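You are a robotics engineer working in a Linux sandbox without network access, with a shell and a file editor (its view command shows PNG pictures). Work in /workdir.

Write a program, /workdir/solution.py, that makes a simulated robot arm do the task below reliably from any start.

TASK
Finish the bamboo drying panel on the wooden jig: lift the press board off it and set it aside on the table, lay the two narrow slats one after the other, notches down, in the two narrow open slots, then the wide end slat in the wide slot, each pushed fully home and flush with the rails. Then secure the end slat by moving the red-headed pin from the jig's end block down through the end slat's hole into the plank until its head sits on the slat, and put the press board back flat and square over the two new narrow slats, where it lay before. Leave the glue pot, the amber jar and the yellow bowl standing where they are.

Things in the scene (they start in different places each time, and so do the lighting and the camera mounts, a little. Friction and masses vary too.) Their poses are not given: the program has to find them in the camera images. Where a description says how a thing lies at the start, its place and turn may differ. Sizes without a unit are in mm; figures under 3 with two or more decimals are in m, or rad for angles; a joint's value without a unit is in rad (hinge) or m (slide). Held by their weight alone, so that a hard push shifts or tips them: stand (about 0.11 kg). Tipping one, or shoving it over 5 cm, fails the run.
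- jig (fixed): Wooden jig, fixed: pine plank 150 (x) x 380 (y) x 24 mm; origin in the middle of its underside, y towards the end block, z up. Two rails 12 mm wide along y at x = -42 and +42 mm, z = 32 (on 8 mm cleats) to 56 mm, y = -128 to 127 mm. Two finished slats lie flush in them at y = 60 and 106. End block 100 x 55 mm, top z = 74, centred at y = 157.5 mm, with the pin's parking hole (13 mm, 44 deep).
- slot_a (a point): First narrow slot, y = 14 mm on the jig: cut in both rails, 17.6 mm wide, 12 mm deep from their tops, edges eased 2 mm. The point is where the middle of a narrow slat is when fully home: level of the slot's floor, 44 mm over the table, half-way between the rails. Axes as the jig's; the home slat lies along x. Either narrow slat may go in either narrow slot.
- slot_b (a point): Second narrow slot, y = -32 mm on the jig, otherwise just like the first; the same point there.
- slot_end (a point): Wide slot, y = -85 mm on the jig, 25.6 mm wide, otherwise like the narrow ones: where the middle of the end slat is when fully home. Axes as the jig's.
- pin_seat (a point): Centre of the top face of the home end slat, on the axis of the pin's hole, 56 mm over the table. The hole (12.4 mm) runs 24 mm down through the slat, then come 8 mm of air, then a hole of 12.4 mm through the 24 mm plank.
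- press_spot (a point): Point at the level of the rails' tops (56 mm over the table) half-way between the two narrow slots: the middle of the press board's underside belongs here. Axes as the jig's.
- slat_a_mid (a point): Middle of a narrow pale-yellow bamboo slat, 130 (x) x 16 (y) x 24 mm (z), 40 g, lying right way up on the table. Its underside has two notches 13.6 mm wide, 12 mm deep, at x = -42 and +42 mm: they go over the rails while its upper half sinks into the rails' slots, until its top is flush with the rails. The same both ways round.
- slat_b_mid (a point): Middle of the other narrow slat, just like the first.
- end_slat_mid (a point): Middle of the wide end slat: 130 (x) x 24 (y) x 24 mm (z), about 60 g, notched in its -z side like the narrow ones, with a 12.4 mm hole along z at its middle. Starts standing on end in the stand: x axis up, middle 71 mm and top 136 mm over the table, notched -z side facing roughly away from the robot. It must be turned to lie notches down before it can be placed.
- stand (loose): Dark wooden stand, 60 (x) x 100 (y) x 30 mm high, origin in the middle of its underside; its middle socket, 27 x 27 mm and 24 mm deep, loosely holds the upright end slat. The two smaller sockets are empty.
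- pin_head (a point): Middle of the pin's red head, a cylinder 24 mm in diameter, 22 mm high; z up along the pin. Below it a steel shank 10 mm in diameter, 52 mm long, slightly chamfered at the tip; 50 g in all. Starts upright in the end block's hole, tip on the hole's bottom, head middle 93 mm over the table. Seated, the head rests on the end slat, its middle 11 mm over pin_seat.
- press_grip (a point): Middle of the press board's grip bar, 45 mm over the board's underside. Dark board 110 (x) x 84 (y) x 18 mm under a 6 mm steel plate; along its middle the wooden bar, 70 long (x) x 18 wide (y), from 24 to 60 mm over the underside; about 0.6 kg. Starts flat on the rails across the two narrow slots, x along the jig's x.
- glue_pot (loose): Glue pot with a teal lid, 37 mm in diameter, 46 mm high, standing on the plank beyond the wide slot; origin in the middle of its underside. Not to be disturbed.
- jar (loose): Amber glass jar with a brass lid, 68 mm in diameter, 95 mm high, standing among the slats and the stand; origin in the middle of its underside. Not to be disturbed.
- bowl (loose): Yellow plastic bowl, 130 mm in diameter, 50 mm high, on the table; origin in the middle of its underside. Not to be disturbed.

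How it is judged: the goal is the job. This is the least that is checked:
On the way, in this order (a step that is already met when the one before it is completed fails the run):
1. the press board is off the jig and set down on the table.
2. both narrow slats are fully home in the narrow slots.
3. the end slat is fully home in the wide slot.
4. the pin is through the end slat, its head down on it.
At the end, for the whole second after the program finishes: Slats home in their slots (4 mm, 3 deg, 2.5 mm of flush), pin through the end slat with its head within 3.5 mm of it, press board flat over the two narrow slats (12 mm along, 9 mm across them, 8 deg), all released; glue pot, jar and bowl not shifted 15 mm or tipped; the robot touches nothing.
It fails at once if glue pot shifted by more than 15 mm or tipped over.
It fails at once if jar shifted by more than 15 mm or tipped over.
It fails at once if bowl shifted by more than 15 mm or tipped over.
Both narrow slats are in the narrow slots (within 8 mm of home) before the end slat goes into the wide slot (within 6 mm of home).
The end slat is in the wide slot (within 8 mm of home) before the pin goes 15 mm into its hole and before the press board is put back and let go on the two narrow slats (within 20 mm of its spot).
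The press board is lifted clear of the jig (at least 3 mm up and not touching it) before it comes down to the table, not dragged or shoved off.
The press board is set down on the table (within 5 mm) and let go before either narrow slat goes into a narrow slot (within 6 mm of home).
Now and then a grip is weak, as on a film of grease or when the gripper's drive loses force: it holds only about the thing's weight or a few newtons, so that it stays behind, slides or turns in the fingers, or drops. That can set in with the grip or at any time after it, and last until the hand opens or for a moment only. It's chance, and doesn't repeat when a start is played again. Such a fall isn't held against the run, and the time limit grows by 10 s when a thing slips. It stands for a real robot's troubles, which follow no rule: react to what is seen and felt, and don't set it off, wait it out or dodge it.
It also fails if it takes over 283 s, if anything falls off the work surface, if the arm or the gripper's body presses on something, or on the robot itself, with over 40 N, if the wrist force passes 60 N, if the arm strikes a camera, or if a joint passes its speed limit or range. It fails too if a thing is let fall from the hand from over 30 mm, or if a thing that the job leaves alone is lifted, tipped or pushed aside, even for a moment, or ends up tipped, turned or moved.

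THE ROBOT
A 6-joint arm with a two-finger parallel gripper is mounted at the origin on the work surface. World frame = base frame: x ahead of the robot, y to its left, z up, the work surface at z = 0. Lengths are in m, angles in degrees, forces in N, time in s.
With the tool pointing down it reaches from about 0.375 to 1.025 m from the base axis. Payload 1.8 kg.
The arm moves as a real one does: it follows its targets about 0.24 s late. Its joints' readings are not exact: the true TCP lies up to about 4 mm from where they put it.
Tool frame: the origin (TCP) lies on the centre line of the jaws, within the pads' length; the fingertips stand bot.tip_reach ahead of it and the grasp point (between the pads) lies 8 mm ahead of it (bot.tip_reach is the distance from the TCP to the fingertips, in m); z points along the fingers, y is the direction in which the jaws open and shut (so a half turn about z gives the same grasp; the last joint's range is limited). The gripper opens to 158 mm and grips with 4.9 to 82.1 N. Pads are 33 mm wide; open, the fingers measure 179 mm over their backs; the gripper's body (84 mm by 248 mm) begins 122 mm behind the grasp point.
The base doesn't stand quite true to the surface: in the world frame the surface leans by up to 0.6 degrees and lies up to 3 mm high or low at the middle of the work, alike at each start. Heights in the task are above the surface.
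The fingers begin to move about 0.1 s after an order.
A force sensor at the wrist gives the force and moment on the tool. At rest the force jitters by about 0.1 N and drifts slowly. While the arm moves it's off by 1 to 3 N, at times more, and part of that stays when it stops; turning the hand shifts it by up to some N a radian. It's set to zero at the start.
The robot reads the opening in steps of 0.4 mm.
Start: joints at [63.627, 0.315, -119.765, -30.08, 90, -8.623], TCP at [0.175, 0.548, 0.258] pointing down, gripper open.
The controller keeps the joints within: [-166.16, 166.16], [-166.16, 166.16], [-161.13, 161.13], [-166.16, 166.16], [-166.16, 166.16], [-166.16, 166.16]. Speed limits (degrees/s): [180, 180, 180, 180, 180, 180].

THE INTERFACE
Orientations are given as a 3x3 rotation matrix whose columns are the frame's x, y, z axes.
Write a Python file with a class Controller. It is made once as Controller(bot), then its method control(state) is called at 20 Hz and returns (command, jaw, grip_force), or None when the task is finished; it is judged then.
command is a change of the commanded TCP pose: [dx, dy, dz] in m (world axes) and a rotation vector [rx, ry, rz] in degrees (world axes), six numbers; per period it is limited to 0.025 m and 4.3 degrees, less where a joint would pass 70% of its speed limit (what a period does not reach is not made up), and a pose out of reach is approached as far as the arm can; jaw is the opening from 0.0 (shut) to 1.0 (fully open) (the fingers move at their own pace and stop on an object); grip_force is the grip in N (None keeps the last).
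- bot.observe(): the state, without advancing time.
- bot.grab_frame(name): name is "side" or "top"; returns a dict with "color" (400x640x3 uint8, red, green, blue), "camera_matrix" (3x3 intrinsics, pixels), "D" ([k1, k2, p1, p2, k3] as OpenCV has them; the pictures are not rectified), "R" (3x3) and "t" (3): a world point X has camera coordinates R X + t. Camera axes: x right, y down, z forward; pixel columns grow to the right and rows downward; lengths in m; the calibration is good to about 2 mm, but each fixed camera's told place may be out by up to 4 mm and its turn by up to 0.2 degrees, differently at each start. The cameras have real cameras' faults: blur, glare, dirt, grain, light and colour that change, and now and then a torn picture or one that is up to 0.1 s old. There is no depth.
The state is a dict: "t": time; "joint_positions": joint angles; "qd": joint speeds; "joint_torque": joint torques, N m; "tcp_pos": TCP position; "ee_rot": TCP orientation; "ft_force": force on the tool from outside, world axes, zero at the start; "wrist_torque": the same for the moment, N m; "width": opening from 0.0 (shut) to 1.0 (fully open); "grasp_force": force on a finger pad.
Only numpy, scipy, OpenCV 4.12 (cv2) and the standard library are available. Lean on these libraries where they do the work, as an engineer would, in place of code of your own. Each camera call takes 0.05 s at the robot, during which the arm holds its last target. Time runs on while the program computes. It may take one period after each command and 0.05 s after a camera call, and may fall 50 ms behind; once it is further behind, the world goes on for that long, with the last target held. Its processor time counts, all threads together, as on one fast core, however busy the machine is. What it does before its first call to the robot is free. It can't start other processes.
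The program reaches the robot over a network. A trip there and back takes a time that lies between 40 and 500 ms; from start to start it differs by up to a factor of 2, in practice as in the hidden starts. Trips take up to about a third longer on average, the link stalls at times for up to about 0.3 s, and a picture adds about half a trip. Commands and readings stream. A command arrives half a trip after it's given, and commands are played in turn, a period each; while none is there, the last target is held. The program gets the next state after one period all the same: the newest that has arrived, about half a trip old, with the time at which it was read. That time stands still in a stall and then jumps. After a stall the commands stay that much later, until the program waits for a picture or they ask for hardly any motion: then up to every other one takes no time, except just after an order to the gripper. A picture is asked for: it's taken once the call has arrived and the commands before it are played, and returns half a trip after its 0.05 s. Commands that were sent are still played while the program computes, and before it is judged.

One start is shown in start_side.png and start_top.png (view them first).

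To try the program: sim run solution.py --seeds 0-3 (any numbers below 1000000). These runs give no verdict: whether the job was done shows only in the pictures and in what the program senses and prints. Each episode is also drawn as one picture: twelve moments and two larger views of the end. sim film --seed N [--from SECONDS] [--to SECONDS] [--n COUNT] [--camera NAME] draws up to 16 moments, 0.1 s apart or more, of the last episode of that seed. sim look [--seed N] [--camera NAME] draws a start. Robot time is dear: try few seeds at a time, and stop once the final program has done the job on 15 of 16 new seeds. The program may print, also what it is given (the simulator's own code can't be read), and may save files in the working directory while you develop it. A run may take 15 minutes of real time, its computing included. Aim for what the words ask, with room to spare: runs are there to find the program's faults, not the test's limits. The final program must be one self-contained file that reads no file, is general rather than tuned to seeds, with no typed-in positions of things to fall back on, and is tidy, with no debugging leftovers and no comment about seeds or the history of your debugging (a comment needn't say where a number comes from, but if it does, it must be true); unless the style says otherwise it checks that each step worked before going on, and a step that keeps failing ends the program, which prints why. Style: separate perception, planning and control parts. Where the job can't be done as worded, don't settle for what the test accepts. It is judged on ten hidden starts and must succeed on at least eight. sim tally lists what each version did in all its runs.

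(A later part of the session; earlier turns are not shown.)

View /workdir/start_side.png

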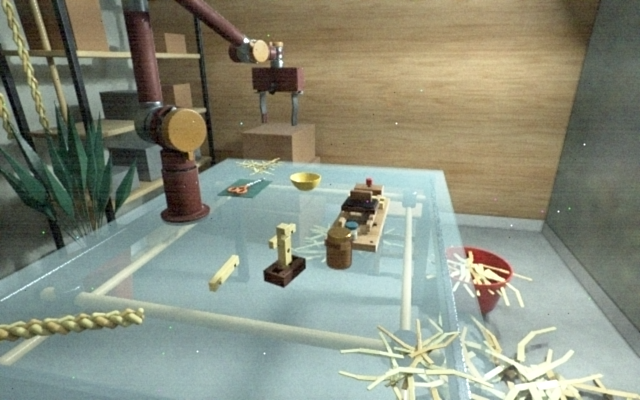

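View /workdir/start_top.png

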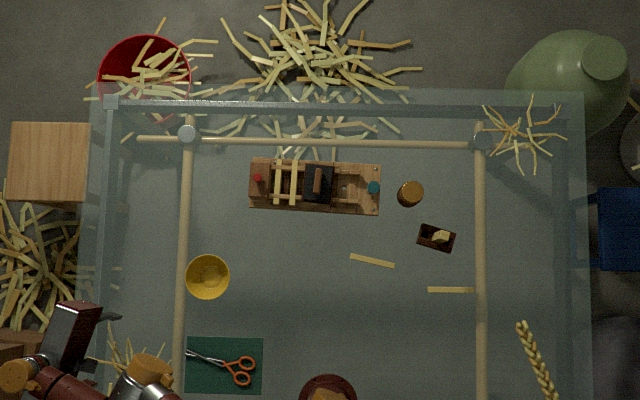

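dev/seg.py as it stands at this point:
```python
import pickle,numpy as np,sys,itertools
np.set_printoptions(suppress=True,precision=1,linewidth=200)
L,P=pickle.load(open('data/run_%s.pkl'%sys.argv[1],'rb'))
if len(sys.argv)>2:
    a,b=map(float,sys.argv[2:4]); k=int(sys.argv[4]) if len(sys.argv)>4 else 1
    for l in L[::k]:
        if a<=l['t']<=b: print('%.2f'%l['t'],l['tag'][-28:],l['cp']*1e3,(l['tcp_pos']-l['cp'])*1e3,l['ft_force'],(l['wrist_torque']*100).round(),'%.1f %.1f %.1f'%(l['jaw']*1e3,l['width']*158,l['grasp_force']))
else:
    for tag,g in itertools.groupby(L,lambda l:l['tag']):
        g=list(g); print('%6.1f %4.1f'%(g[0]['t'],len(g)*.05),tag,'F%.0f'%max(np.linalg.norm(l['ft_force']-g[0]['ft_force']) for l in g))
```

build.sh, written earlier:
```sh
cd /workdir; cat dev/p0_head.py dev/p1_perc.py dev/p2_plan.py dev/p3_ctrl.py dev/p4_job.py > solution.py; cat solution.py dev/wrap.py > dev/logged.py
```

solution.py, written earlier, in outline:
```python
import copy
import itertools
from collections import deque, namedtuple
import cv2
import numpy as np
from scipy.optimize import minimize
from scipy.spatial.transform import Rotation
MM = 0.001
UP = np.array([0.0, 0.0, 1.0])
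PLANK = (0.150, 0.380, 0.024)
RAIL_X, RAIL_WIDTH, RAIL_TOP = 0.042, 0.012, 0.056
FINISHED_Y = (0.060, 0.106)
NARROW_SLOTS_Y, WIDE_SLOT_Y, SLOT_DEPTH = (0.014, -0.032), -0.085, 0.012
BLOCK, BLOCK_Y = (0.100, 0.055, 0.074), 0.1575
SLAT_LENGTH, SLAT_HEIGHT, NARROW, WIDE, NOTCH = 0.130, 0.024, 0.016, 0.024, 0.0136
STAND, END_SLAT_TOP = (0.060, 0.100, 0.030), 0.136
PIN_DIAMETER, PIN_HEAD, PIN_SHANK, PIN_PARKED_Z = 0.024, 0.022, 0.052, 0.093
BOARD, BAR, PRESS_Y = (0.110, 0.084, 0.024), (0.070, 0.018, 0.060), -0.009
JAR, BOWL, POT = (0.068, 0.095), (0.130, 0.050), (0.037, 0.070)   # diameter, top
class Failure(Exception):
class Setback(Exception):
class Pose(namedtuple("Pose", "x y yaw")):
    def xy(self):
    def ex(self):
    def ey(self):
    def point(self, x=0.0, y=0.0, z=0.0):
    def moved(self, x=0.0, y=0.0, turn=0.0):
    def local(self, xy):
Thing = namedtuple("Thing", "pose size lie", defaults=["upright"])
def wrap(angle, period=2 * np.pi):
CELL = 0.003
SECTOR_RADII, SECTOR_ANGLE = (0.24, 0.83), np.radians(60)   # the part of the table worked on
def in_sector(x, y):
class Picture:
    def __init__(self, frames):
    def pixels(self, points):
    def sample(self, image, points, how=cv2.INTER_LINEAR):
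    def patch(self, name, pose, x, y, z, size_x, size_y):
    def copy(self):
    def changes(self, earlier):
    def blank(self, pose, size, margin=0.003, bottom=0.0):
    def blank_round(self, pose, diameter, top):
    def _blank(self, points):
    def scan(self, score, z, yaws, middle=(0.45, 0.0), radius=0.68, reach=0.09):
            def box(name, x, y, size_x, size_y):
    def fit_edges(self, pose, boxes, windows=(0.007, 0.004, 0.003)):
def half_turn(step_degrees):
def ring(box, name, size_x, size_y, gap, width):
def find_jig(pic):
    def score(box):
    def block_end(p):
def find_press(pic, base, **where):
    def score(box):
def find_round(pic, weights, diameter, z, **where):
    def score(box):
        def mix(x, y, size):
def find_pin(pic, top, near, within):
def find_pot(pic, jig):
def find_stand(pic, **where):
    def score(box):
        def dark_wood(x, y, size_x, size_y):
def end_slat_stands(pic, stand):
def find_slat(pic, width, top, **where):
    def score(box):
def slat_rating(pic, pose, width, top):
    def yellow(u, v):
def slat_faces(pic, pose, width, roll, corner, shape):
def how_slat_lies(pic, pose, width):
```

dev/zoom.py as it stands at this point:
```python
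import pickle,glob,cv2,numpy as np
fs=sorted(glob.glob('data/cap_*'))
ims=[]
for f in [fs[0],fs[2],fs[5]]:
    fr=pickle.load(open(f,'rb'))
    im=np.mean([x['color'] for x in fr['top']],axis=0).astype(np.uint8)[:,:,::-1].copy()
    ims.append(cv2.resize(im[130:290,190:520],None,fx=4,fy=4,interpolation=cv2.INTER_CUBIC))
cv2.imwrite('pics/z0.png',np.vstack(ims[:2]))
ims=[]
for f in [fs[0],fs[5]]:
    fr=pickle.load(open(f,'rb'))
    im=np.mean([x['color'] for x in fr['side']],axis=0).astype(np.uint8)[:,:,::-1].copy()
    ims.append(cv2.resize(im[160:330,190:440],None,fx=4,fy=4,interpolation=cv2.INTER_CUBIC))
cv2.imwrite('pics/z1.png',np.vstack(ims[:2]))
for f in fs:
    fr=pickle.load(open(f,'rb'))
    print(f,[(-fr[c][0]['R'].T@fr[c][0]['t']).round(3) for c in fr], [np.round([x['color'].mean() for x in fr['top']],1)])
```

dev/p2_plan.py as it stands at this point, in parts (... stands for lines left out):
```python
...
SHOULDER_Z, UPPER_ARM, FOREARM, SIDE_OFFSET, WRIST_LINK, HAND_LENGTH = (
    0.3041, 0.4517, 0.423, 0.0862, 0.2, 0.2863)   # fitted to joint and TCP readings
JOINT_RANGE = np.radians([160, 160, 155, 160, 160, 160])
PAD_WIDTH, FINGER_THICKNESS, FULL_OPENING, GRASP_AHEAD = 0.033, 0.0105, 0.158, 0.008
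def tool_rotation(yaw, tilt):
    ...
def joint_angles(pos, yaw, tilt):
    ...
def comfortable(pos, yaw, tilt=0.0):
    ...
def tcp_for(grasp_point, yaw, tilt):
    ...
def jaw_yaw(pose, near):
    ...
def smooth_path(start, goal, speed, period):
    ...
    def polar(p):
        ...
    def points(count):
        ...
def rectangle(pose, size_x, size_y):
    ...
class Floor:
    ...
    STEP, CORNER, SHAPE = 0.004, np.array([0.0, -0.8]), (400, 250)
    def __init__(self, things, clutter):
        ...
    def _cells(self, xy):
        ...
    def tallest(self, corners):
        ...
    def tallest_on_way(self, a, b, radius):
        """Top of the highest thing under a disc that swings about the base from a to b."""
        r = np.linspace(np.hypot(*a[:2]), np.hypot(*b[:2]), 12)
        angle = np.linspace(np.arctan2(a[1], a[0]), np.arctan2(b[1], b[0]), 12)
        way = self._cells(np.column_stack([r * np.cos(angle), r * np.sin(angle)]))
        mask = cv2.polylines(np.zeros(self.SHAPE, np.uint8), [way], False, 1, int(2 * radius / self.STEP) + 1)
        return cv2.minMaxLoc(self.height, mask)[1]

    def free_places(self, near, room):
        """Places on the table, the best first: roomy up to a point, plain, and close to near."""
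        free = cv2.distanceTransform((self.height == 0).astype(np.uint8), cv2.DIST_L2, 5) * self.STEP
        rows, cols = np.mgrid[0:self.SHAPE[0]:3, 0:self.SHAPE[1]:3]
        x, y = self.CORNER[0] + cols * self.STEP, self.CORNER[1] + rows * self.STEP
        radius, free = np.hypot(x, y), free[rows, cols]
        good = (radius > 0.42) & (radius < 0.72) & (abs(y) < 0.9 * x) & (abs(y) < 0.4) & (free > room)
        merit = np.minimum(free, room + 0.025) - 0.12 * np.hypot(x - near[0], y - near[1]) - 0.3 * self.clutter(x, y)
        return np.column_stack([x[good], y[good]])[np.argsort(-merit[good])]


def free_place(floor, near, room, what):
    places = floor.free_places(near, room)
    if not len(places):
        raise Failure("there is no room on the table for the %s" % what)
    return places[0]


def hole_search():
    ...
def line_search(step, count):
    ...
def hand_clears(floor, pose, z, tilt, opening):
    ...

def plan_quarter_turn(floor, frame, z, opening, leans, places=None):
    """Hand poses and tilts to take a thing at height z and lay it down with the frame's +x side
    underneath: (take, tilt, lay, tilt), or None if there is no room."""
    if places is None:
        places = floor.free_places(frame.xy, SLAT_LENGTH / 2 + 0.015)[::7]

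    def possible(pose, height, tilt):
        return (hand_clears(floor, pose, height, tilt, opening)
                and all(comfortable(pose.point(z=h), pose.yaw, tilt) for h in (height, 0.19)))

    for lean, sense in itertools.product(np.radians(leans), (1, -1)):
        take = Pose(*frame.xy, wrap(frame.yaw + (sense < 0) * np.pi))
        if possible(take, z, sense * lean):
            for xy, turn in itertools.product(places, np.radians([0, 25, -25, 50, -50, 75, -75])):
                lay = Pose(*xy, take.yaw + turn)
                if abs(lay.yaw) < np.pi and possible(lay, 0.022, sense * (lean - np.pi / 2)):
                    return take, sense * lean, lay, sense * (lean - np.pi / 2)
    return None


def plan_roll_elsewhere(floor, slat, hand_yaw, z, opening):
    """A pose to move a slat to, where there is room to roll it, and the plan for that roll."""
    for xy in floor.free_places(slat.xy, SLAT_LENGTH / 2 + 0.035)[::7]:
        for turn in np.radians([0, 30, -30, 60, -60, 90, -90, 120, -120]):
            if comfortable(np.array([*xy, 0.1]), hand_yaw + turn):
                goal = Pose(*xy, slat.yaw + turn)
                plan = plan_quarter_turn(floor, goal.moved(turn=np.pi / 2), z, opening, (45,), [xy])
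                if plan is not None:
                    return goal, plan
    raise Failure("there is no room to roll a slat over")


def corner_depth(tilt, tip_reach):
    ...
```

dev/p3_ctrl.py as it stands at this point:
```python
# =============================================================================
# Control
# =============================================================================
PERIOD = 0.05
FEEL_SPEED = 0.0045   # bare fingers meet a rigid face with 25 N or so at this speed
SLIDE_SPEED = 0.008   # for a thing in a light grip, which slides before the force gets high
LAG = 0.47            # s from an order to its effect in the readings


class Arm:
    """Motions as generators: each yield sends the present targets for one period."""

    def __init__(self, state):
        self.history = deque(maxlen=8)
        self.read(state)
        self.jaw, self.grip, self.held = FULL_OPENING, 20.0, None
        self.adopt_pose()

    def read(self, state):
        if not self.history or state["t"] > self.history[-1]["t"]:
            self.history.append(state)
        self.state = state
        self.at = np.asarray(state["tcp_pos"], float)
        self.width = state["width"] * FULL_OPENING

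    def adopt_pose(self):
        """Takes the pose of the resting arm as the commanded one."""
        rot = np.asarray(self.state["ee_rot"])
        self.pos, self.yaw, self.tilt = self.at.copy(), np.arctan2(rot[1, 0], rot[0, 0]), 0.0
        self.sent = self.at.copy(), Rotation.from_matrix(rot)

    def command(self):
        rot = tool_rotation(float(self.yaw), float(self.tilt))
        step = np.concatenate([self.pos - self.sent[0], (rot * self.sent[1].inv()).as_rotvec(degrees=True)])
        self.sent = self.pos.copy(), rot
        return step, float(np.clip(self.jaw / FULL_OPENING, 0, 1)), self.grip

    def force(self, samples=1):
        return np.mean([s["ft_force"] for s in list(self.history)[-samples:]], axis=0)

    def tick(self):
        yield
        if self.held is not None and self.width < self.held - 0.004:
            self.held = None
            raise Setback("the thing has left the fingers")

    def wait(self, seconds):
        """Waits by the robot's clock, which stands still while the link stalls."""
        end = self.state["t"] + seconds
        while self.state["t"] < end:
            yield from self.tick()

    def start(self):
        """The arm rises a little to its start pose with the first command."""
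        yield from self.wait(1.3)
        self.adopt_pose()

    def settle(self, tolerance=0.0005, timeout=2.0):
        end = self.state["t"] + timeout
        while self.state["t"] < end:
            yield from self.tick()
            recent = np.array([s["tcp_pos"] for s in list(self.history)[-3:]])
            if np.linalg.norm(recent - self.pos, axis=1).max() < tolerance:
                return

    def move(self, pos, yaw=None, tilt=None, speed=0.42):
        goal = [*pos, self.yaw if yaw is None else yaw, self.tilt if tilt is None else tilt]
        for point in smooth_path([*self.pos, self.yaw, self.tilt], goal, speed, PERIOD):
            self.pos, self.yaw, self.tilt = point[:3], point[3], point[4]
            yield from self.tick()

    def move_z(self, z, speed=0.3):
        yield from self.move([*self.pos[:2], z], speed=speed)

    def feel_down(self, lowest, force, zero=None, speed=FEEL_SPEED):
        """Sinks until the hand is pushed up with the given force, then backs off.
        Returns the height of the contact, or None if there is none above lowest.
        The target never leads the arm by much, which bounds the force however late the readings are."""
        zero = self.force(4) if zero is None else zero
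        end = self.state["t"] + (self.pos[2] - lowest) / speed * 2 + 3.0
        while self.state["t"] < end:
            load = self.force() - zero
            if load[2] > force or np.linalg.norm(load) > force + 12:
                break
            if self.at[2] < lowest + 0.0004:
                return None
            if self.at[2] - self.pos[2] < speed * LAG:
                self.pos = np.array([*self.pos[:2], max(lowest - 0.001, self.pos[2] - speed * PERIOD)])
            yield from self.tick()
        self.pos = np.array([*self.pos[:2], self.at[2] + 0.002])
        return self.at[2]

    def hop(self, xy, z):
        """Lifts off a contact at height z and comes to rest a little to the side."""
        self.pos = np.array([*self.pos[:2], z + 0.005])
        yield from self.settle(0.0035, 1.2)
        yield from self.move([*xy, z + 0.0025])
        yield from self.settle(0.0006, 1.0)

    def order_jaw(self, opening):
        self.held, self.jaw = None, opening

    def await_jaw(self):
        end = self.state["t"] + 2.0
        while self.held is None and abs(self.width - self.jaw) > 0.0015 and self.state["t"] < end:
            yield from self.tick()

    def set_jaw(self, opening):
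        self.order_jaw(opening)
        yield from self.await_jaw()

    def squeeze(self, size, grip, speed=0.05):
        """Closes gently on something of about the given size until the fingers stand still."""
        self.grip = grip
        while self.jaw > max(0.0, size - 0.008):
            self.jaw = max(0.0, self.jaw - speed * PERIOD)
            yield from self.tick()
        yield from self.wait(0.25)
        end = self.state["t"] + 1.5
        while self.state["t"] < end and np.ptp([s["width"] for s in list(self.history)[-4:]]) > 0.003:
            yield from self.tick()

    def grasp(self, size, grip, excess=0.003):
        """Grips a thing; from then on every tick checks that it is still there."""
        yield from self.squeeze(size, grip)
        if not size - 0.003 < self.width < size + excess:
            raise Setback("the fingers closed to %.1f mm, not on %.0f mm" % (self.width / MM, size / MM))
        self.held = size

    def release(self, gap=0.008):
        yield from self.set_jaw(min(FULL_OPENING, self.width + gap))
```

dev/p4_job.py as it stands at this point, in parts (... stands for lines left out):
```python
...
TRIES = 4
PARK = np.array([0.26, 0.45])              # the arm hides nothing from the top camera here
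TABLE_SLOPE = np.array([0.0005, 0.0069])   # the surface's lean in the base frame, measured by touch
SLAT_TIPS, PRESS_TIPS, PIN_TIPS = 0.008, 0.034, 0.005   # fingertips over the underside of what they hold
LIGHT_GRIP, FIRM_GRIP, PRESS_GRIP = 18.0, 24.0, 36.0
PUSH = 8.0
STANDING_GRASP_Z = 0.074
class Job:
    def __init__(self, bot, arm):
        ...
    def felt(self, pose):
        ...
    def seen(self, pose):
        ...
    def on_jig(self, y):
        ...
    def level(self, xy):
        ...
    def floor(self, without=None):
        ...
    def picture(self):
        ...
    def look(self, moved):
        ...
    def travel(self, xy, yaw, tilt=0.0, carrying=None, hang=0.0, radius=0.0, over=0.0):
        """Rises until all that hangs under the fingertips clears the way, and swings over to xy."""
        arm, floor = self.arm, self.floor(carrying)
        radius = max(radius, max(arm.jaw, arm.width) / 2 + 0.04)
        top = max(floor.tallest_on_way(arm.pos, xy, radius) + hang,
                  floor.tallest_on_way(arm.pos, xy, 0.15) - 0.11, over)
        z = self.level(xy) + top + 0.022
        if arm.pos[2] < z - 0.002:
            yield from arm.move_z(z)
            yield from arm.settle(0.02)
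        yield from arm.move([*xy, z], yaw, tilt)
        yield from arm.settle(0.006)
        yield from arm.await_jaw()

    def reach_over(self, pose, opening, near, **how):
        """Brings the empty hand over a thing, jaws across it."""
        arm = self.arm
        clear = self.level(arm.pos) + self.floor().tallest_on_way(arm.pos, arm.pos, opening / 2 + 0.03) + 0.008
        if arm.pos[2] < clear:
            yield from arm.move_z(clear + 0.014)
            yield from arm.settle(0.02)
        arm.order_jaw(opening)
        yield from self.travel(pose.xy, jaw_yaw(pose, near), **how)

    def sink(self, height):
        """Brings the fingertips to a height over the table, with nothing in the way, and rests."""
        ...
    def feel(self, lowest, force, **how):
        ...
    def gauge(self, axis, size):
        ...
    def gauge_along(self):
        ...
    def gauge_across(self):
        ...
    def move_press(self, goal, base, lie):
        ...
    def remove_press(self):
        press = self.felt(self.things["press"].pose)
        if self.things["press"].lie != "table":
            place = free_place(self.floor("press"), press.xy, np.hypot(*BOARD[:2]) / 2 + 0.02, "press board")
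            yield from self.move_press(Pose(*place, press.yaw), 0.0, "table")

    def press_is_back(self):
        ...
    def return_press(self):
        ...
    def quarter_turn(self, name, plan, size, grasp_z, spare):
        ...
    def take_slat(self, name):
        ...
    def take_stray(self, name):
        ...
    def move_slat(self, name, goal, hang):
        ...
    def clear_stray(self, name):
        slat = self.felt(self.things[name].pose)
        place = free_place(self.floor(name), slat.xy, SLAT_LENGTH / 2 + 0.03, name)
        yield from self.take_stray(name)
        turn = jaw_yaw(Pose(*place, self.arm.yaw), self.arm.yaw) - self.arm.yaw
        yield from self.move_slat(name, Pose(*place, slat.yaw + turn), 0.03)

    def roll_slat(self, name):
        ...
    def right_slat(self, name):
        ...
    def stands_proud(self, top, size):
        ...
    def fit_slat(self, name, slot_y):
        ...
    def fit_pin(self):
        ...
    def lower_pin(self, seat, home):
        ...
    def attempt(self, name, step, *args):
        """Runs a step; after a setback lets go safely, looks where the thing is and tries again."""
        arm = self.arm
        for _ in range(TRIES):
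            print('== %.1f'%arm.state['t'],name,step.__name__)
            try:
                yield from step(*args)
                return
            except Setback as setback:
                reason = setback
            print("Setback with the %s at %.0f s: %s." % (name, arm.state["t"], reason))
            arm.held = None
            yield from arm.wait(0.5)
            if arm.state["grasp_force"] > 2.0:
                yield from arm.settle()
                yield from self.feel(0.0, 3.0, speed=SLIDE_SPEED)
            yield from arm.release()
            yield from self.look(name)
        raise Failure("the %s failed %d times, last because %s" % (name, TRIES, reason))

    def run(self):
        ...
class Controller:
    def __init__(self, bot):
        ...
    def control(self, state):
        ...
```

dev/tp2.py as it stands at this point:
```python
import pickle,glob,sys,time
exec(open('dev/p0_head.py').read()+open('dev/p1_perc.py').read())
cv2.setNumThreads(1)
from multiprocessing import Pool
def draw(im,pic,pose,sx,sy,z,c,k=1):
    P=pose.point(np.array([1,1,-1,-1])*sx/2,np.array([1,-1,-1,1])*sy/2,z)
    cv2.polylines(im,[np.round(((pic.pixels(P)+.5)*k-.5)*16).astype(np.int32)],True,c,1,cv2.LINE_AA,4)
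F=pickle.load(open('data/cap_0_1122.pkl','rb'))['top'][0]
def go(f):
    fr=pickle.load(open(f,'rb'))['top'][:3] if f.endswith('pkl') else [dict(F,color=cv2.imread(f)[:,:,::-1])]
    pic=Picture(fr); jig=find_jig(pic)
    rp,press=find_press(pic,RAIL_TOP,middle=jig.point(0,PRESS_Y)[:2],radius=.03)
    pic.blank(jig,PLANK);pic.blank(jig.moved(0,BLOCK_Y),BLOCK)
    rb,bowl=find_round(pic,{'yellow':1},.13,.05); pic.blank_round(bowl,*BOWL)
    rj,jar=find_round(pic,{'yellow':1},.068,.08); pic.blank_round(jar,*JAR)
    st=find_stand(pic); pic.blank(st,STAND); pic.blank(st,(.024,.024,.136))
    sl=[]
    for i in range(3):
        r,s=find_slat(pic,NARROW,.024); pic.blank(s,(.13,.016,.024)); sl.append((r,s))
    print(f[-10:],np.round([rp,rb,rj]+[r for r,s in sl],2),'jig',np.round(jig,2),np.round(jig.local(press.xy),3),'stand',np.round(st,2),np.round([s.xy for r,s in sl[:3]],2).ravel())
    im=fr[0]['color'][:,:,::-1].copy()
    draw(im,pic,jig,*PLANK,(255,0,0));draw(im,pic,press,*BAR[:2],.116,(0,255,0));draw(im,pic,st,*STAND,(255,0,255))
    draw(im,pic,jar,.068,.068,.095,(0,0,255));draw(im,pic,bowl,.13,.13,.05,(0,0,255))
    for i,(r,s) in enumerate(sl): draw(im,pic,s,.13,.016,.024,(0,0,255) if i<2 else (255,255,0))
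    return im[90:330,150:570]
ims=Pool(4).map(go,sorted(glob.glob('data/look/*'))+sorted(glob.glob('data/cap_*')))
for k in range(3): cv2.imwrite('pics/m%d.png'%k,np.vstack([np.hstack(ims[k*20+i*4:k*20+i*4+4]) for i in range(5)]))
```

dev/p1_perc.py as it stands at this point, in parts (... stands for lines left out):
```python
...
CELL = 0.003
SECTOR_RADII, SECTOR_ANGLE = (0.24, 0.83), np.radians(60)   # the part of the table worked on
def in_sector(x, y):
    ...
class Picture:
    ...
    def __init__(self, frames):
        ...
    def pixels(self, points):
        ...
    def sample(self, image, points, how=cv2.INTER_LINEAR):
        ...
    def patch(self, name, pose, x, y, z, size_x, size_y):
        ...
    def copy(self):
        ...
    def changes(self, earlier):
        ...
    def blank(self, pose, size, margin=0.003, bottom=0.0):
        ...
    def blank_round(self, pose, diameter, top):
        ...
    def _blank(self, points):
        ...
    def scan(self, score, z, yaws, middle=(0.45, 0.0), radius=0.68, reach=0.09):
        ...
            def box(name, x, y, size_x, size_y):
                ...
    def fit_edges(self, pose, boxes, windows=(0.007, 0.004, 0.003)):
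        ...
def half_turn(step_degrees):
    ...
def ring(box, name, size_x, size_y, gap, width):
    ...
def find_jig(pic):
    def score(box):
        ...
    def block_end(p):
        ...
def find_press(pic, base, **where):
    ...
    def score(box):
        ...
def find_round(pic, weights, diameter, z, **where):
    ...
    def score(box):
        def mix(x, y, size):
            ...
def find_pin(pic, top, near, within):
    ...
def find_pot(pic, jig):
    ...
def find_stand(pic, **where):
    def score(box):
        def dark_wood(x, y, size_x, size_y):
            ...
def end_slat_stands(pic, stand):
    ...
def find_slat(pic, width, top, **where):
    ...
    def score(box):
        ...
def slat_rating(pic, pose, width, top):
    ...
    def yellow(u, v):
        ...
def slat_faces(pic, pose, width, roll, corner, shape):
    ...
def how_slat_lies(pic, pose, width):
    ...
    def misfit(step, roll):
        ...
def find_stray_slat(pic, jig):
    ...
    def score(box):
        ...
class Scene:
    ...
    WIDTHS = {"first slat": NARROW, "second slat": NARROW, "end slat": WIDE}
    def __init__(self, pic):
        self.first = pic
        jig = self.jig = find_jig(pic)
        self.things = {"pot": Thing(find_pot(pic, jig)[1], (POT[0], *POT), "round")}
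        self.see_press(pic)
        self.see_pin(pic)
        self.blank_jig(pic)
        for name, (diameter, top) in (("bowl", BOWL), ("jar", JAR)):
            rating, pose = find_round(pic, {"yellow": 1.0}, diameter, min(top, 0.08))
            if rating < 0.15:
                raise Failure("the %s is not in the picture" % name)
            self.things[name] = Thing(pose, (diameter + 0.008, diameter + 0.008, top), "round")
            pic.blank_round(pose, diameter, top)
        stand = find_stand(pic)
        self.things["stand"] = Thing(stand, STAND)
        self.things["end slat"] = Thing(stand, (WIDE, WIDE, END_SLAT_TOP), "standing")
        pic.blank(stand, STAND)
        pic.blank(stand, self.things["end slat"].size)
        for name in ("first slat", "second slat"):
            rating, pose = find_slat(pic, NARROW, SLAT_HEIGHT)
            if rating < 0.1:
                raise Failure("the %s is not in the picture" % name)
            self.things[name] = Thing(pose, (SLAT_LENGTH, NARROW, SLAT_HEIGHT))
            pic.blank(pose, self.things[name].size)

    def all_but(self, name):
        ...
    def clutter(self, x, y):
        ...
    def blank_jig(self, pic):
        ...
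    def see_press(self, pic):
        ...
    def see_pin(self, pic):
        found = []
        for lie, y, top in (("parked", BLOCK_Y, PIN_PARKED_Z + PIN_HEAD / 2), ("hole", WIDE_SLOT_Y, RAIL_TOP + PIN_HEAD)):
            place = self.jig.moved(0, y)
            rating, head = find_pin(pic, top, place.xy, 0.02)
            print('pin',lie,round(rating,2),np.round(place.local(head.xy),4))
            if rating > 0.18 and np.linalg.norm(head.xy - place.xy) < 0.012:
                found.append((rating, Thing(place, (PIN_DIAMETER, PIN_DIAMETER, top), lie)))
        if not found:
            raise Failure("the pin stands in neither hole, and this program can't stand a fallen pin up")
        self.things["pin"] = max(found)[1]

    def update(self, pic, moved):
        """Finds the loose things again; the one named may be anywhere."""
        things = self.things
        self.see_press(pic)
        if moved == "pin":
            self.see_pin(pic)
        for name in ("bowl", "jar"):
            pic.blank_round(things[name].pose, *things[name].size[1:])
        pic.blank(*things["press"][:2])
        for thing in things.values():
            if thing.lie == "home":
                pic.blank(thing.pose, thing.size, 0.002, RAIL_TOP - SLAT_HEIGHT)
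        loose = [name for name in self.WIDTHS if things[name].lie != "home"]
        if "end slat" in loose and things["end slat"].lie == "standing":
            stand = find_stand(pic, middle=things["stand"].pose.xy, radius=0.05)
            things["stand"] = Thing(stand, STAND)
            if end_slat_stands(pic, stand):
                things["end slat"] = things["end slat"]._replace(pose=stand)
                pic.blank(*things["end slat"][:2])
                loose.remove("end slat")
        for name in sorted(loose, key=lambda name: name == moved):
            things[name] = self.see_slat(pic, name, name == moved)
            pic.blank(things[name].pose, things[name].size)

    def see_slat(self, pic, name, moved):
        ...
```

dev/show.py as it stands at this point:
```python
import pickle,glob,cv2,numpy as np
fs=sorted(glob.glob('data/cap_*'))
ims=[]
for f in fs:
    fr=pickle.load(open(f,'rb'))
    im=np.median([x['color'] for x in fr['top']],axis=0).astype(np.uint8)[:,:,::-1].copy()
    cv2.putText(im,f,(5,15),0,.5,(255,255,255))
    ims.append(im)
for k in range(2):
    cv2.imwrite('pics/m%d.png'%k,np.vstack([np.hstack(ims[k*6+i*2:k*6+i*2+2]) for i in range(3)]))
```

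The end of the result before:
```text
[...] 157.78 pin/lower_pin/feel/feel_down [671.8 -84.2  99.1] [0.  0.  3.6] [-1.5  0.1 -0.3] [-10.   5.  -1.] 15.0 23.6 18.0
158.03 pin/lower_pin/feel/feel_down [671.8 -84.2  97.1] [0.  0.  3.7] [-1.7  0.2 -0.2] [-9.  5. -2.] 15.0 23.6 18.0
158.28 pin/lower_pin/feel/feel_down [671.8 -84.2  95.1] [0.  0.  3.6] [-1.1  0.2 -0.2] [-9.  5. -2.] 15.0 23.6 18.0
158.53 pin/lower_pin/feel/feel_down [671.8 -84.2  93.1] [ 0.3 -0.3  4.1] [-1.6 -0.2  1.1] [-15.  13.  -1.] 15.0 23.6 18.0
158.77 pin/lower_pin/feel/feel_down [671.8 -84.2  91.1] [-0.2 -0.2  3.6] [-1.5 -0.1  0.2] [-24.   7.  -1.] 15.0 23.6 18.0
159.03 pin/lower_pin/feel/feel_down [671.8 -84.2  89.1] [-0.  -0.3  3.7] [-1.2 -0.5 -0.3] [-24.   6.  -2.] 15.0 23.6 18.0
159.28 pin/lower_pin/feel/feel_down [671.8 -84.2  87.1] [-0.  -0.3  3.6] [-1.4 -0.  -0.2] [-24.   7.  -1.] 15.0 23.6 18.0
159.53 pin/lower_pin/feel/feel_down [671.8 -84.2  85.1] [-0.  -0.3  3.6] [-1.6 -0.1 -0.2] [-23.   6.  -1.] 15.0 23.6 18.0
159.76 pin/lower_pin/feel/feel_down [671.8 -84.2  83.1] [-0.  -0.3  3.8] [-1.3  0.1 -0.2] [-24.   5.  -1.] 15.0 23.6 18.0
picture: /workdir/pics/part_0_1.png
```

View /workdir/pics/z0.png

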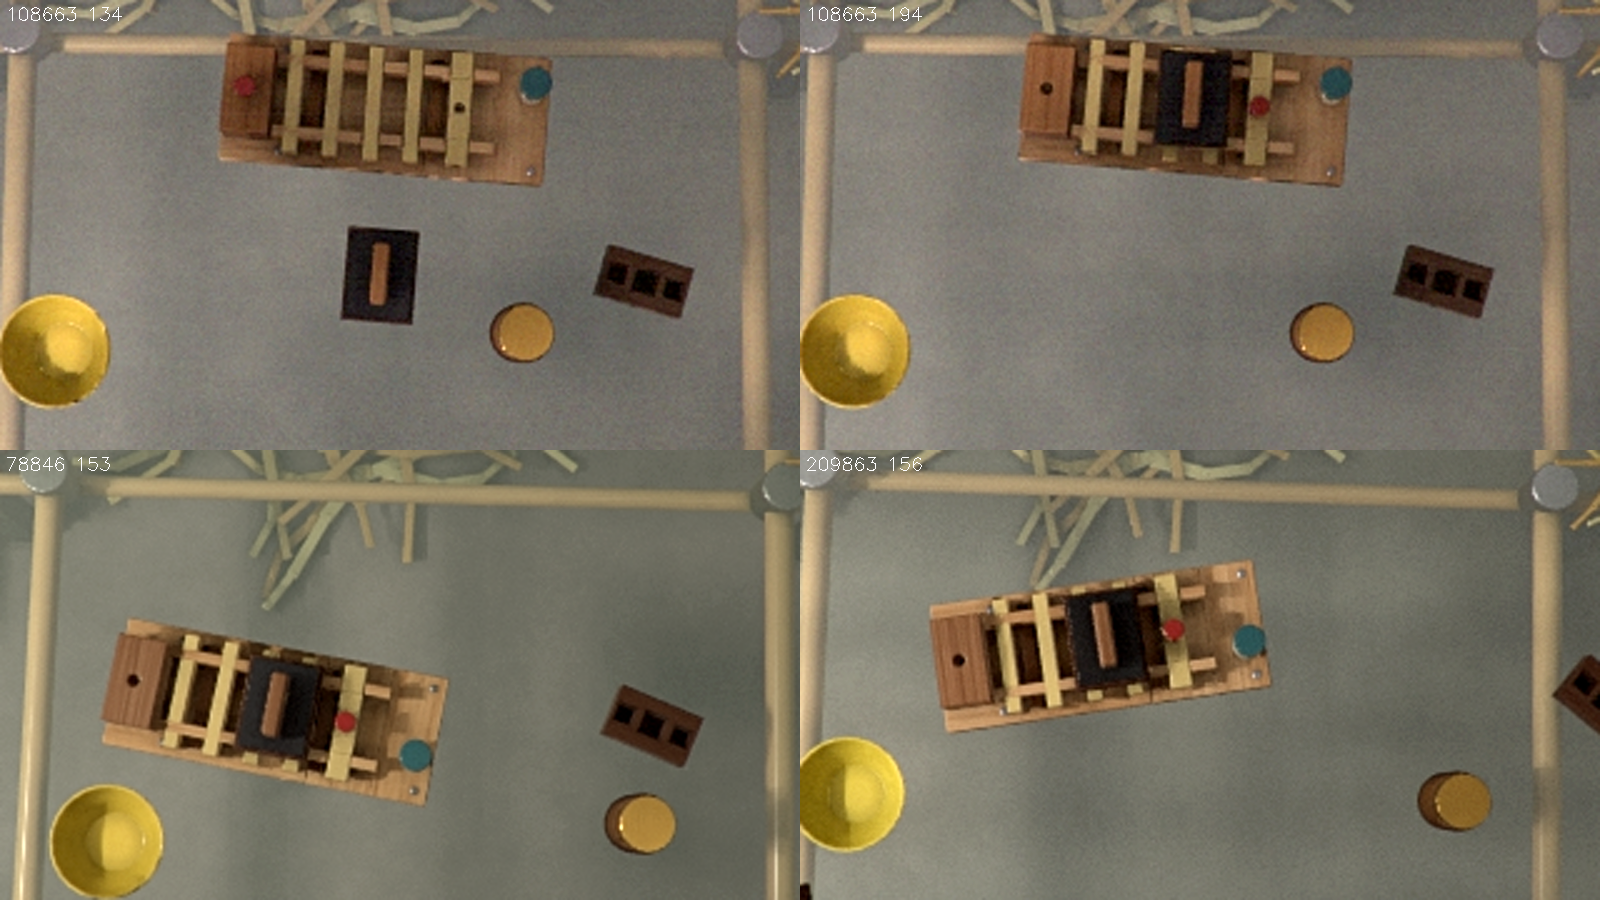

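```bash
cd /workdir; for k in 108663 78846 209863; do python3 dev/seg.py $k | awk '{f=substr($4,2)+0; if(f>22) print}'; done; python3 dev/seg.py 78846 | sed -n 1,200p | awk '{n=split($3,a,"/"); k=a[n-1]"/"a[n]; t[k]+=$2} END{for(k in t) print t[k],k}' | sort -rn | head -12
cat > dev/tl4.py <<'E'
import pickle,glob,sys,time
sys.path.insert(0,'.')
from solution import *
L,P=pickle.load(open('data/run_209863.pkl','rb')); ts=sorted({t for t,n,f in P})
G=[[f for t,n,f in P if t==t0 and n=='top'] for t0 in ts]
sc=Scene(Picture(G[0])); sc.update(Picture(G[1]),'end slat')
fl=Floor(sc.all_but('end slat'),sc.clutter); s=sc.things['end slat'].pose
print(s,[len(fl.free_places(s.xy,r)) for r in (.08,.09,.1)])
im=cv2.cvtColor((fl.height*2000).astype(np.uint8),8)
for xy in fl.free_places(s.xy,.08): im[tuple(fl._cells(xy)[::-1])]=(0,255,0)
cv2.imwrite('pics/z1.png',cv2.resize(im,None,fx=2,fy=2,interpolation=0))
E
python3 dev/tl4.py | tail -1
```

View /workdir/pics/z1.png

```text
 116.8  0.4 attempt/fit_slat/stands_proud/release/set_jaw/await_jaw F33
  71.0  0.5 attempt/fit_slat/stands_proud/release/set_jaw/await_jaw F24
  91.8  0.5 attempt/fit_slat/stands_proud/release/set_jaw/await_jaw F32
 109.4  0.4 attempt/fit_slat/stands_proud/release/set_jaw/await_jaw F30
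 132.8  0.5 attempt/fit_pin/stands_proud/release/set_jaw/await_jaw F24
  70.9  0.5 attempt/fit_slat/stands_proud/release/set_jaw/await_jaw F31
 107.4  0.9 attempt/fit_slat/hop/settle F25
 111.9  0.5 attempt/fit_slat/stands_proud/release/set_jaw/await_jaw F38
 135.1  0.4 attempt/fit_pin/stands_proud/release/set_jaw/await_jaw F25
35.5 feel/feel_down
31.9 travel/move
23 move_z/move
20.5 sink/settle
14.3 travel/settle
4.5 grasp/squeeze
3.4 set_jaw/await_jaw
2.9 squeeze/wait
2.8 quarter_turn/feel_down
2.6 gauge/squeeze
2 stands_proud/squeeze
1.8 quarter_turn/settle
Pose(x=np.float64(0.5989724500719315), y=np.float64(-0.37508254482125636), yaw=np.float64(-1.0761711649807049)) [44, 16, 5]
```

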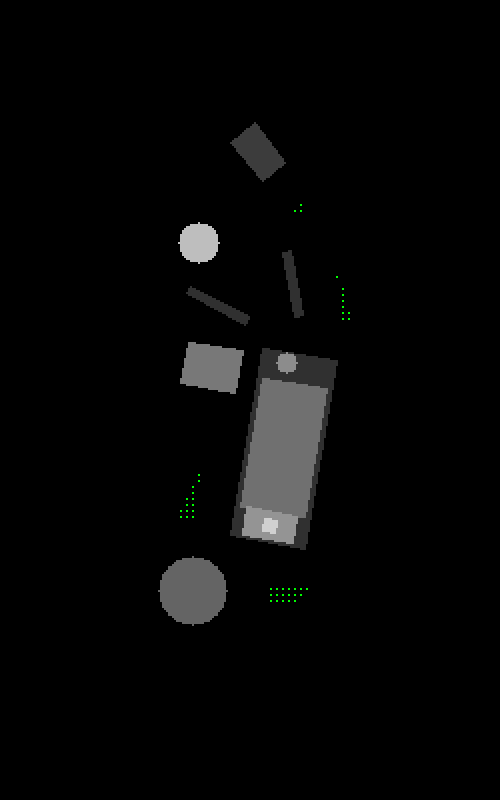

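```bash
cd /workdir; python3 - <<'E'
s=open('dev/p2_plan.py').read()
a=s.index("    def free_places"); b=s.index("def free_place(")
s=s[:a]+'''    def free_places(self, near, least, ample):
        """Places with at least some room around them, the best first: roomy, plain and close to near."""
        free = cv2.distanceTransform((self.height == 0).astype(np.uint8), cv2.DIST_L2, 5) * self.STEP
        rows, cols = np.mgrid[0:self.SHAPE[0]:4, 0:self.SHAPE[1]:4]
        x, y = self.CORNER[0] + cols * self.STEP, self.CORNER[1] + rows * self.STEP
        radius, free = np.hypot(x, y), free[rows, cols]
        good = (radius > 0.41) & (radius < 0.77) & (x > 0.33) & (x < 0.74) & (abs(y) < 0.46) & (free > least)
        merit = np.minimum(free, ample) - 0.12 * np.hypot(x - near[0], y - near[1]) - 0.3 * self.clutter(x, y)
        return np.column_stack([x[good], y[good]])[np.argsort(-merit[good])]


'''+s[b:]
s=s.replace("places = floor.free_places(near, room)\n","places = floor.free_places(near, room + 0.012, room + 0.04)\n")
s=s.replace("floor.free_places(frame.xy, SLAT_LENGTH / 2 + 0.015)[::7]","floor.free_places(frame.xy, 0.045, 0.09)")
s=s.replace("floor.free_places(slat.xy, SLAT_LENGTH / 2 + 0.035)[::7]","floor.free_places(slat.xy, 0.06, 0.13)")
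s=s.replace('''
    def possible(pose, height, tilt):''','''    footprint = (0.07, 0.19) if opening > SLAT_LENGTH else (0.18, 0.09)

    def possible(pose, height, tilt):''')
s=s.replace("if abs(lay.yaw) < np.pi and possible(lay, 0.022, sense * (lean - np.pi / 2)):","if (abs(lay.yaw) < np.pi and floor.tallest(rectangle(lay, *footprint)) == 0\n                        and possible(lay, 0.022, sense * (lean - np.pi / 2))):")
open('dev/p2_plan.py','w').write(s)

s=open('dev/p3_ctrl.py').read()
s=s.replace('''            if self.at[2] - self.pos[2] < speed * LAG:
                self.pos = np.array([*self.pos[:2], max(lowest - 0.001, self.pos[2] - speed * PERIOD)])''','''            pace = speed if self.pos[2] > lowest + 0.004 else FEEL_SPEED
            if self.at[2] - self.pos[2] < pace * LAG:
                self.pos = np.array([*self.pos[:2], max(lowest - 0.001, self.pos[2] - pace * PERIOD)])''')
s=s.replace("        self.held = size\n","        self.held, self.grasped_at = size, self.pos.copy()\n\n    def grip_is_weak(self):\n        return all(s[\"grasp_force\"] < 0.4 * self.grip for s in list(self.history)[-3:])\n")
s=s.replace("self.jaw, self.grip, self.held = FULL_OPENING, 20.0, None","self.jaw, self.grip = FULL_OPENING, 20.0\n        self.held = self.grasped_at = None")
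open('dev/p3_ctrl.py','w').write(s)

s=open('dev/p4_job.py').read()
s=s.replace('''            yield from arm.settle(0.02)
        yield from arm.move([*xy, z], yaw, tilt)''','''            yield from arm.settle(0.02)
        if carrying is not None and arm.grip_is_weak():
            yield from arm.move(arm.grasped_at, speed=0.06)
            yield from arm.settle()
            yield from arm.release()
            raise Setback("the grip lost its force, so the thing was put back")
        yield from arm.move([*xy, z], yaw, tilt)''')
s=s.replace('''            if arm.state["grasp_force"] > 2.0:
''','''            if arm.width > arm.jaw + 0.003:   # something is still between the fingers
''')
s=s.replace("np.hypot(*BOARD[:2]) / 2 + 0.02, ","np.hypot(*BOARD[:2]) / 2, ").replace("slat.xy, SLAT_LENGTH / 2 + 0.03, name","slat.xy, SLAT_LENGTH / 2, name")
open('dev/p4_job.py','w').write(s)

s=open('dev/p1_perc.py').read()
s=s.replace('''        self.see_pin(pic)
        self.blank_jig''','''        self.pin_rating = find_pin(pic, PIN_PARKED_Z + PIN_HEAD / 2, jig.point(0, BLOCK_Y), 0.02)[0]
        self.see_pin(pic)
        self.blank_jig''').replace("if rating > 0.18 and np.linalg.norm(head","if rating > min(0.18, 0.5 * self.pin_rating) and np.linalg.norm(head")
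open('dev/p1_perc.py','w').write(s)
E
sh dev/build.sh
cat > dev/mock.py <<'E'
import pickle,glob,sys,time,io,contextlib,traceback
sys.path.insert(0,'.')
import solution as S
from solution import *
from multiprocessing import Pool
cv2.setNumThreads(1)
F=pickle.load(open('data/cap_0_1122.pkl','rb'))['top'][0]
class MA(Arm):
    def __init__(s):
        s.pos=np.array([.175,.548,.258]); s.yaw=1.26; s.tilt=0.; s.jaw=s.width=.158; s.state={'t':0}; s.q=[]; s.held=None; s.n=0
    at=property(lambda s:s.pos)
    def tick(s):
        s.n+=1
        s.q.append([*s.pos,s.yaw,s.tilt]); yield
    def nop(s,*a,**k):
        s.width=s.jaw
        return; yield
    wait=settle=start=await_jaw=nop
    def force(s,n=1): return np.array([0,0,-5. if s.held else 0])
    def grip_is_weak(s): return False
    def squeeze(s,size,*a,**k):
        s.jaw=s.width=size
        return; yield
    def feel_down(s,lowest,*a,**k):
        s.pos=np.array([*s.pos[:2],lowest+(.010 if not hasattr(s,'first') else .003)]); s.first=1
        return s.pos[2]; yield
class B:
    tip_reach=.019
def go(a):
    f,mode=a
    fr=pickle.load(open(f,'rb'))['top'][:3] if f.endswith('pkl') else [dict(F,color=cv2.imread(f)[:,:,::-1])]
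    arm=MA(); b=B(); b.grab_frame=lambda n:fr[0]; j=Job(b,arm)
    def upd(s,pic,moved):
        if mode and moved==mode and not hasattr(s,'did') : s.did=1; s.things[moved]=s.things[moved]._replace(lie='side',pose=s.things[moved].pose.moved(turn=np.pi*np.random.randint(2)))
    Scene.update=upd; j.picture=lambda:Picture(fr) if j.scene is None else None
    out=io.StringIO(); t=time.time(); res='ok'
    try:
        with contextlib.redirect_stdout(out):
            for _ in j.run(): pass
    except Exception as e: res=repr(e)+traceback.format_exc()[-300:]*(not isinstance(e,Failure))
    q=np.array(arm.q); Q=np.degrees(joint_angles(q[:,:3],q[:,3],q[:,4]))
    return f[-10:],mode,res,round(time.time()-t,1),arm.n*.05,Q.min(0)[2:].round(),Q.max(0)[2:].round(),[l[5:] for l in out.getvalue().split('\n') if l.startswith('plan')]
fs=sorted(glob.glob('data/look/*'))+sorted(glob.glob('data/cap_*'))
R=Pool(4).map(go,[(f,m) for m in (None,'end slat') for f in fs])
for r in R:
    if r[2]!='ok' or r[3]>5 or r[1] is None: print(*r)
print(sum(r[2]=='ok' for r in R),len(R))
E
python3 dev/mock.py | cut -c1-200
```

```text
ok/100.png None ok 1.7 56.800000000000004 [-150. -118.   51.  -87.] [-70.  13. 117.  66.] ['[ 0.61 -0.35 -0.07  0.7   0.7  -0.22  0.81]']
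ok/101.png None ok 1.7 55.400000000000006 [-153.  -96.   50.  -75.] [-93.   5. 129. 109.] ['[ 0.61 -0.25  0.53  0.7   0.5  -0.35  0.53]']
ok/102.png None ok 1.6 53.75 [-152. -120.   86.  -81.] [-32.  54. 107. 119.] ['[ 0.63 -0.28 -0.25  0.61  0.67 -0.14 -0.25]']
ok/103.png None ok 1.7 55.7 [-146. -120.   90. -101.] [-59.  45. 113.  98.] ['[ 0.54 -0.3  -0.4   0.52  0.59 -0.16 -0.84]']
ok/104.png None ok 1.5 55.45 [-152. -123.   76. -113.] [-63.  35. 114. 125.] ['[ 0.64 -0.27 -0.03  0.7   0.61 -0.13 -0.03]']
ok/105.png None ok 1.5 56.75 [-153. -119.   46. -129.] [-107.   -3.  116.  105.] ['[ 0.57 -0.43 -0.24  0.7   0.4  -0.35  0.63]']
ok/106.png None ok 1.7 55.5 [-153. -125.   42. -102.] [-63.  22. 104. 105.] ['[ 0.53 -0.2  -0.13  0.52  0.67 -0.35  0.74]']
ok/107.png None ok 1.6 57.400000000000006 [-147. -120.   84. -104.] [-98.  25. 112. 100.] ['[ 0.59 -0.26 -0.07  0.61  0.38 -0.26 -1.38]']
ok/108.png None ok 1.7 56.800000000000004 [-144. -121.   87.  -87.] [-77.  30. 121. 115.] ['[ 0.6  -0.22  0.17  0.7   0.48 -0.27 -0.7 ]']
ok/109.png None ok 1.7 59.35 [-152. -116.   81. -130.] [-63.  45. 115. 125.] ['[ 0.51 -0.17 -0.11  0.44  0.51 -0.34 -1.42]']
ok/110.png None ok 1.7 58.85 [-153. -112.   85.  -82.] [-49.  36. 122. 116.] ['[ 0.55 -0.4  -0.04  0.7   0.67 -0.34 -1.35]']
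ok/111.png None ok 1.8 55.2 [-153.  -95.   31. -109.] [-113.  -10.  114.   96.] ['[ 0.62 -0.29  0.17  0.52  0.4  -0.34  1.04]']
ok/112.png None ok 1.7 59.1 [-143. -119.   76.  -72.] [-66.  22. 131. 112.] ['[ 0.56 -0.41 -0.45  0.61  0.69 -0.34 -1.76]']
ok/113.png None ok 1.7 54.550000000000004 [-146. -120.   76.  -75.] [-42.  43. 118.  99.] ['[ 0.55 -0.42 -0.93  0.61  0.67 -0.34 -1.36]']
ok/114.png None ok 1.7 56.75 [-149. -125.   51. -100.] [-50.  31. 109.  98.] ['[ 0.54 -0.35 -0.37  0.61  0.67 -0.37  0.5 ]']
ok/115.png None ok 1.7 55.900000000000006 [-152. -118.   72.  -50.] [-64.  33. 111. 102.] ['[ 0.65 -0.36 -0.17  0.7   0.53 -0.35 -0.17]']
ok/116.png None ok 1.9 66.75 [-149. -117.   80.  -69.] [-36.  58. 120. 107.] ['[ 0.54 -0.15 -0.55  0.44  0.67 -0.16 -0.99]']
ok/117.png None ok 1.8 57.0 [-153. -119.   42. -110.] [-118.  -26.  123.  115.] ['[ 0.56 -0.24  0.17  0.7   0.45 -0.29  1.48]']
ok/118.png None ok 1.6 54.900000000000006 [-147. -123.   81.  -88.] [-35.  48. 115. 114.] ['[ 0.62 -0.31 -0.1   0.7   0.69 -0.18 -0.1 ]']
ok/119.png None ok 1.7 56.6 [-145. -112.   47. -129.] [-105.  -30.  130.  121.] ['[ 0.53 -0.39  0.39  0.7   0.64 -0.35  1.7 ]']
ok/120.png None ok 1.7 55.150000000000006 [-153. -123.   55.  -55.] [-39.  46.  96.  97.] ['[ 0.55 -0.27 -0.45  0.52  0.67 -0.3   0.42]']
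ok/121.png None ok 1.6 58.75 [-149. -118.   77.  -43.] [-33.  48. 119. 119.] ['[ 0.52 -0.44 -0.22  0.7   0.64 -0.34 -0.22]']
ok/122.png None ok 1.8 56.75 [-138. -104.   60. -127.] [-84.  18. 122. 105.] ['[ 0.67 -0.31  0.18  0.7   0.48 -0.35  0.18]']
ok/123.png None ok 2.1 56.85 [-147. -123.   73.  -52.] [-31.  53. 113. 108.] ['[ 0.58 -0.32 -0.88  0.61  0.69 -0.22 -0.88]']
ok/124.png None ok 1.7 55.400000000000006 [-143. -120.   78. -131.] [-40.  48. 115. 104.] ['[ 0.64 -0.33 -0.49  0.61  0.69 -0.19 -0.93]']
ok/125.png None ok 1.8 57.050000000000004 [-150. -116.   85.  -76.] [-103.   24.  117.  122.] ['[ 0.49 -0.28 -0.1   0.52  0.42 -0.14 -1.41]']
ok/126.png None ok 1.6 59.150000000000006 [-143. -121.   56. -123.] [-32.  51. 103.  95.] ['[ 0.59 -0.21 -0.47  0.52  0.69 -0.29  0.41]']
ok/127.png None ok 1.6 56.900000000000006 [-154. -119.   87. -143.] [-81.  29. 121. 104.] ['[ 0.54 -0.36 -0.06  0.7   0.42 -0.34 -0.93]']
ok/128.png None ok 1.8 60.0 [-149. -127.   87. -116.] [-100.   18.  125.  114.] ['[ 0.56 -0.18 -0.36  0.52  0.43 -0.16 -1.67]']
ok/129.png None ok 1.7 56.900000000000006 [-152. -115.   69. -126.] [-78.  26. 118.  97.] ['[ 0.52 -0.48 -0.25  0.7   0.42 -0.4  -0.25]']
ok/130.png None ok 1.8 55.25 [-153. -123.   78.  -66.] [-40.  55. 110. 115.] ['[ 0.46 -0.4  -0.78  0.52  0.58 -0.3  -0.78]']
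ok/131.png None ok 1.7 59.35 [-150. -124.   88.  -89.] [-69.  28. 131. 109.] ['[ 0.53 -0.28 -0.42  0.52  0.64 -0.32 -1.73]']
ok/132.png None ok 1.7 58.95 [-152. -113.   84. -113.] [-73.  32. 124. 106.] ['[ 0.48 -0.43 -0.1   0.7   0.35 -0.45 -0.98]']
ok/133.png None ok 1.6 57.050000000000004 [-155. -126.   70. -100.] [-40.  52. 109. 102.] ['[ 0.47 -0.26 -0.19  0.52  0.54 -0.38 -0.19]']
ok/134.png None ok 1.6 55.650000000000006 [-143. -118.   85.  -99.] [-67.  39. 105.  98.] ['[ 0.7  -0.18 -0.49  0.61  0.56 -0.14 -0.49]']
ok/135.png None ok 1.6 58.0 [-153.  -99.   84. -110.] [-86.  25. 126.  80.] ['[ 0.48 -0.48 -0.02  0.7   0.43 -0.34 -1.33]']
ok/136.png None ok 1.6 57.550000000000004 [-148. -124.   67.  -45.] [-74.  31. 110. 113.] ['[ 0.6  -0.16  0.07  0.61  0.51 -0.27  0.07]']
ok/137.png None ok 1.4 58.800000000000004 [-150. -115.   42. -127.] [-113.  -21.  123.  108.] ['[ 0.47 -0.46 -0.15  0.7   0.35 -0.45  1.15]']
ok/138.png None ok 1.5 53.6 [-154. -101.   66. -112.] [-32.  64. 104.  88.] ['[ 0.48 -0.17  0.08  0.35  0.59 -0.26  0.08]']
ok/139.png None ok 1.4 54.300000000000004 [-153.  -99.   62.  -77.] [-61.  28. 129. 120.] ['[ 0.47 -0.41  0.2   0.7   0.59 -0.35  0.2 ]']
ok/140.png None ok 1.7 54.650000000000006 [-146. -121.   71.  -69.] [-87.  28. 113. 115.] ['[ 0.61 -0.12  0.21  0.61  0.48 -0.11  0.21]']
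ok/141.png None ok 1.7 57.550000000000004 [-152. -123.   38.  -97.] [-108.   -8.  103.  113.] ['[ 0.6  -0.3  -0.31  0.61  0.48 -0.29  1.  ]']
ok/142.png None ok 1.6 54.550000000000004 [-140. -100.   69.  -57.] [-33.  45. 125.  85.] ['[ 0.56 -0.46  0.02  0.7   0.66 -0.35  0.02]']
ok/143.png None ok 1.6 56.85 [-146.  -98.   66. -137.] [-50.  36. 127.  99.] ['[ 0.56 -0.32  0.28  0.7   0.67 -0.22  0.28]']
ok/144.png None ok 1.5 52.2 [-153. -108.   75.  -80.] [-45.  42. 124. 119.] ['[ 0.57 -0.37  0.07  0.7   0.67 -0.18  0.07]']
ok/145.png None ok 1.4 54.5 [-147.  -76.   48.  -98.] [-45.  38. 120. 107.] ['[ 0.5  -0.35  0.42  0.52  0.62 -0.45  0.42]']
ok/146.png None ok 1.4 56.400000000000006 [-147. -123.   45. -100.] [-100.    3.  103.  117.] ['[ 0.64 -0.25 -0.5   0.61  0.51 -0.26  0.81]']
ok/147.png None ok 1.4 58.35 [-146. -102.   57. -137.] [-53.  28. 125. 109.] ['[ 0.51 -0.48 -0.06  0.7   0.66 -0.37  0.38]']
0_1122.pkl None ok 1.6 51.900000000000006 [-148.  -90.   76.  -91.] [-33.  47. 129.  87.] ['[ 0.61 -0.33  0.42  0.7   0.69 -0.22 -0.01]']
0_6055.pkl None ok 1.5 55.35 [-149. -118.   39.  -84.] [-67.  17. 102. 114.] ['[ 0.6  -0.25 -0.47  0.52  0.69 -0.34  0.84]']
1_6137.pkl None ok 1.5 55.650000000000006 [-152. -123.   51.  -61.] [-49.  39.  96. 117.] ['[ 0.57 -0.2  -0.34  0.52  0.67 -0.29  0.54]']
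1_1121.pkl None ok 1.5 55.35 [-147. -124.   84.  -71.] [-47.  45. 120.  67.] ['[ 0.53 -0.29 -0.52  0.52  0.66 -0.3  -1.39]']
2_2156.pkl None ok 1.7 55.5 [-153. -114.   72. -106.] [-79.  27. 119. 113.] ['[ 0.62 -0.35 -0.02  0.7   0.51 -0.24 -0.02]']
3_2153.pkl None ok 1.5 57.75 [-147. -118.   78. -139.] [-36.  47. 120. 101.] ['[ 0.58 -0.34 -0.01  0.7   0.69 -0.26 -0.88]']
4_2154.pkl None ok 1.5 55.45 [-153. -110.   61.  -98.] [-102.   13.  126.  111.] ['[ 0.54 -0.27  0.23  0.7   0.4  -0.26  0.23]']
5_2152.pkl None ok 1.6 58.6 [-149. -126.   42.  -96.] [-109.  -14.  106.  115.] ['[ 0.7  -0.16 -0.03  0.7   0.58 -0.14  1.28]']
6_4068.pkl None ok 1.7 57.5 [-151. -123.   57.  -51.] [-43.  46. 106. 100.] ['[ 0.48 -0.3  -0.29  0.52  0.58 -0.42  0.15]']
7_4071.pkl None ok 1.7 54.45 [-150. -115.   86. -106.] [-52.  53. 104. 122.] ['[ 0.48 -0.28 -0.37  0.44  0.56 -0.16 -0.37]']
8_4174.pkl None ok 1.6 55.400000000000006 [-152. -118.   61. -110.] [-35.  46. 100.  97.] ['[ 0.51 -0.5  -0.66  0.61  0.66 -0.35  0.22]']
9_4178.pkl None ok 1.6 57.550000000000004 [-143. -108.   58. -127.] [-46.  32. 122.  92.] ['[ 0.61 -0.36  0.07  0.7   0.72 -0.27  0.5 ]']
4_2154.pkl end slat Failure("the way to [ 0.356 -0.227  0.17  -1.868  0.785] is out of the arm's reach") 1.6 29.400000000000002 [-153. -110.   61.  -61.] [-102.   13.  126.   92.] ['[ 0.54 -0.27  0.23
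119 120
```

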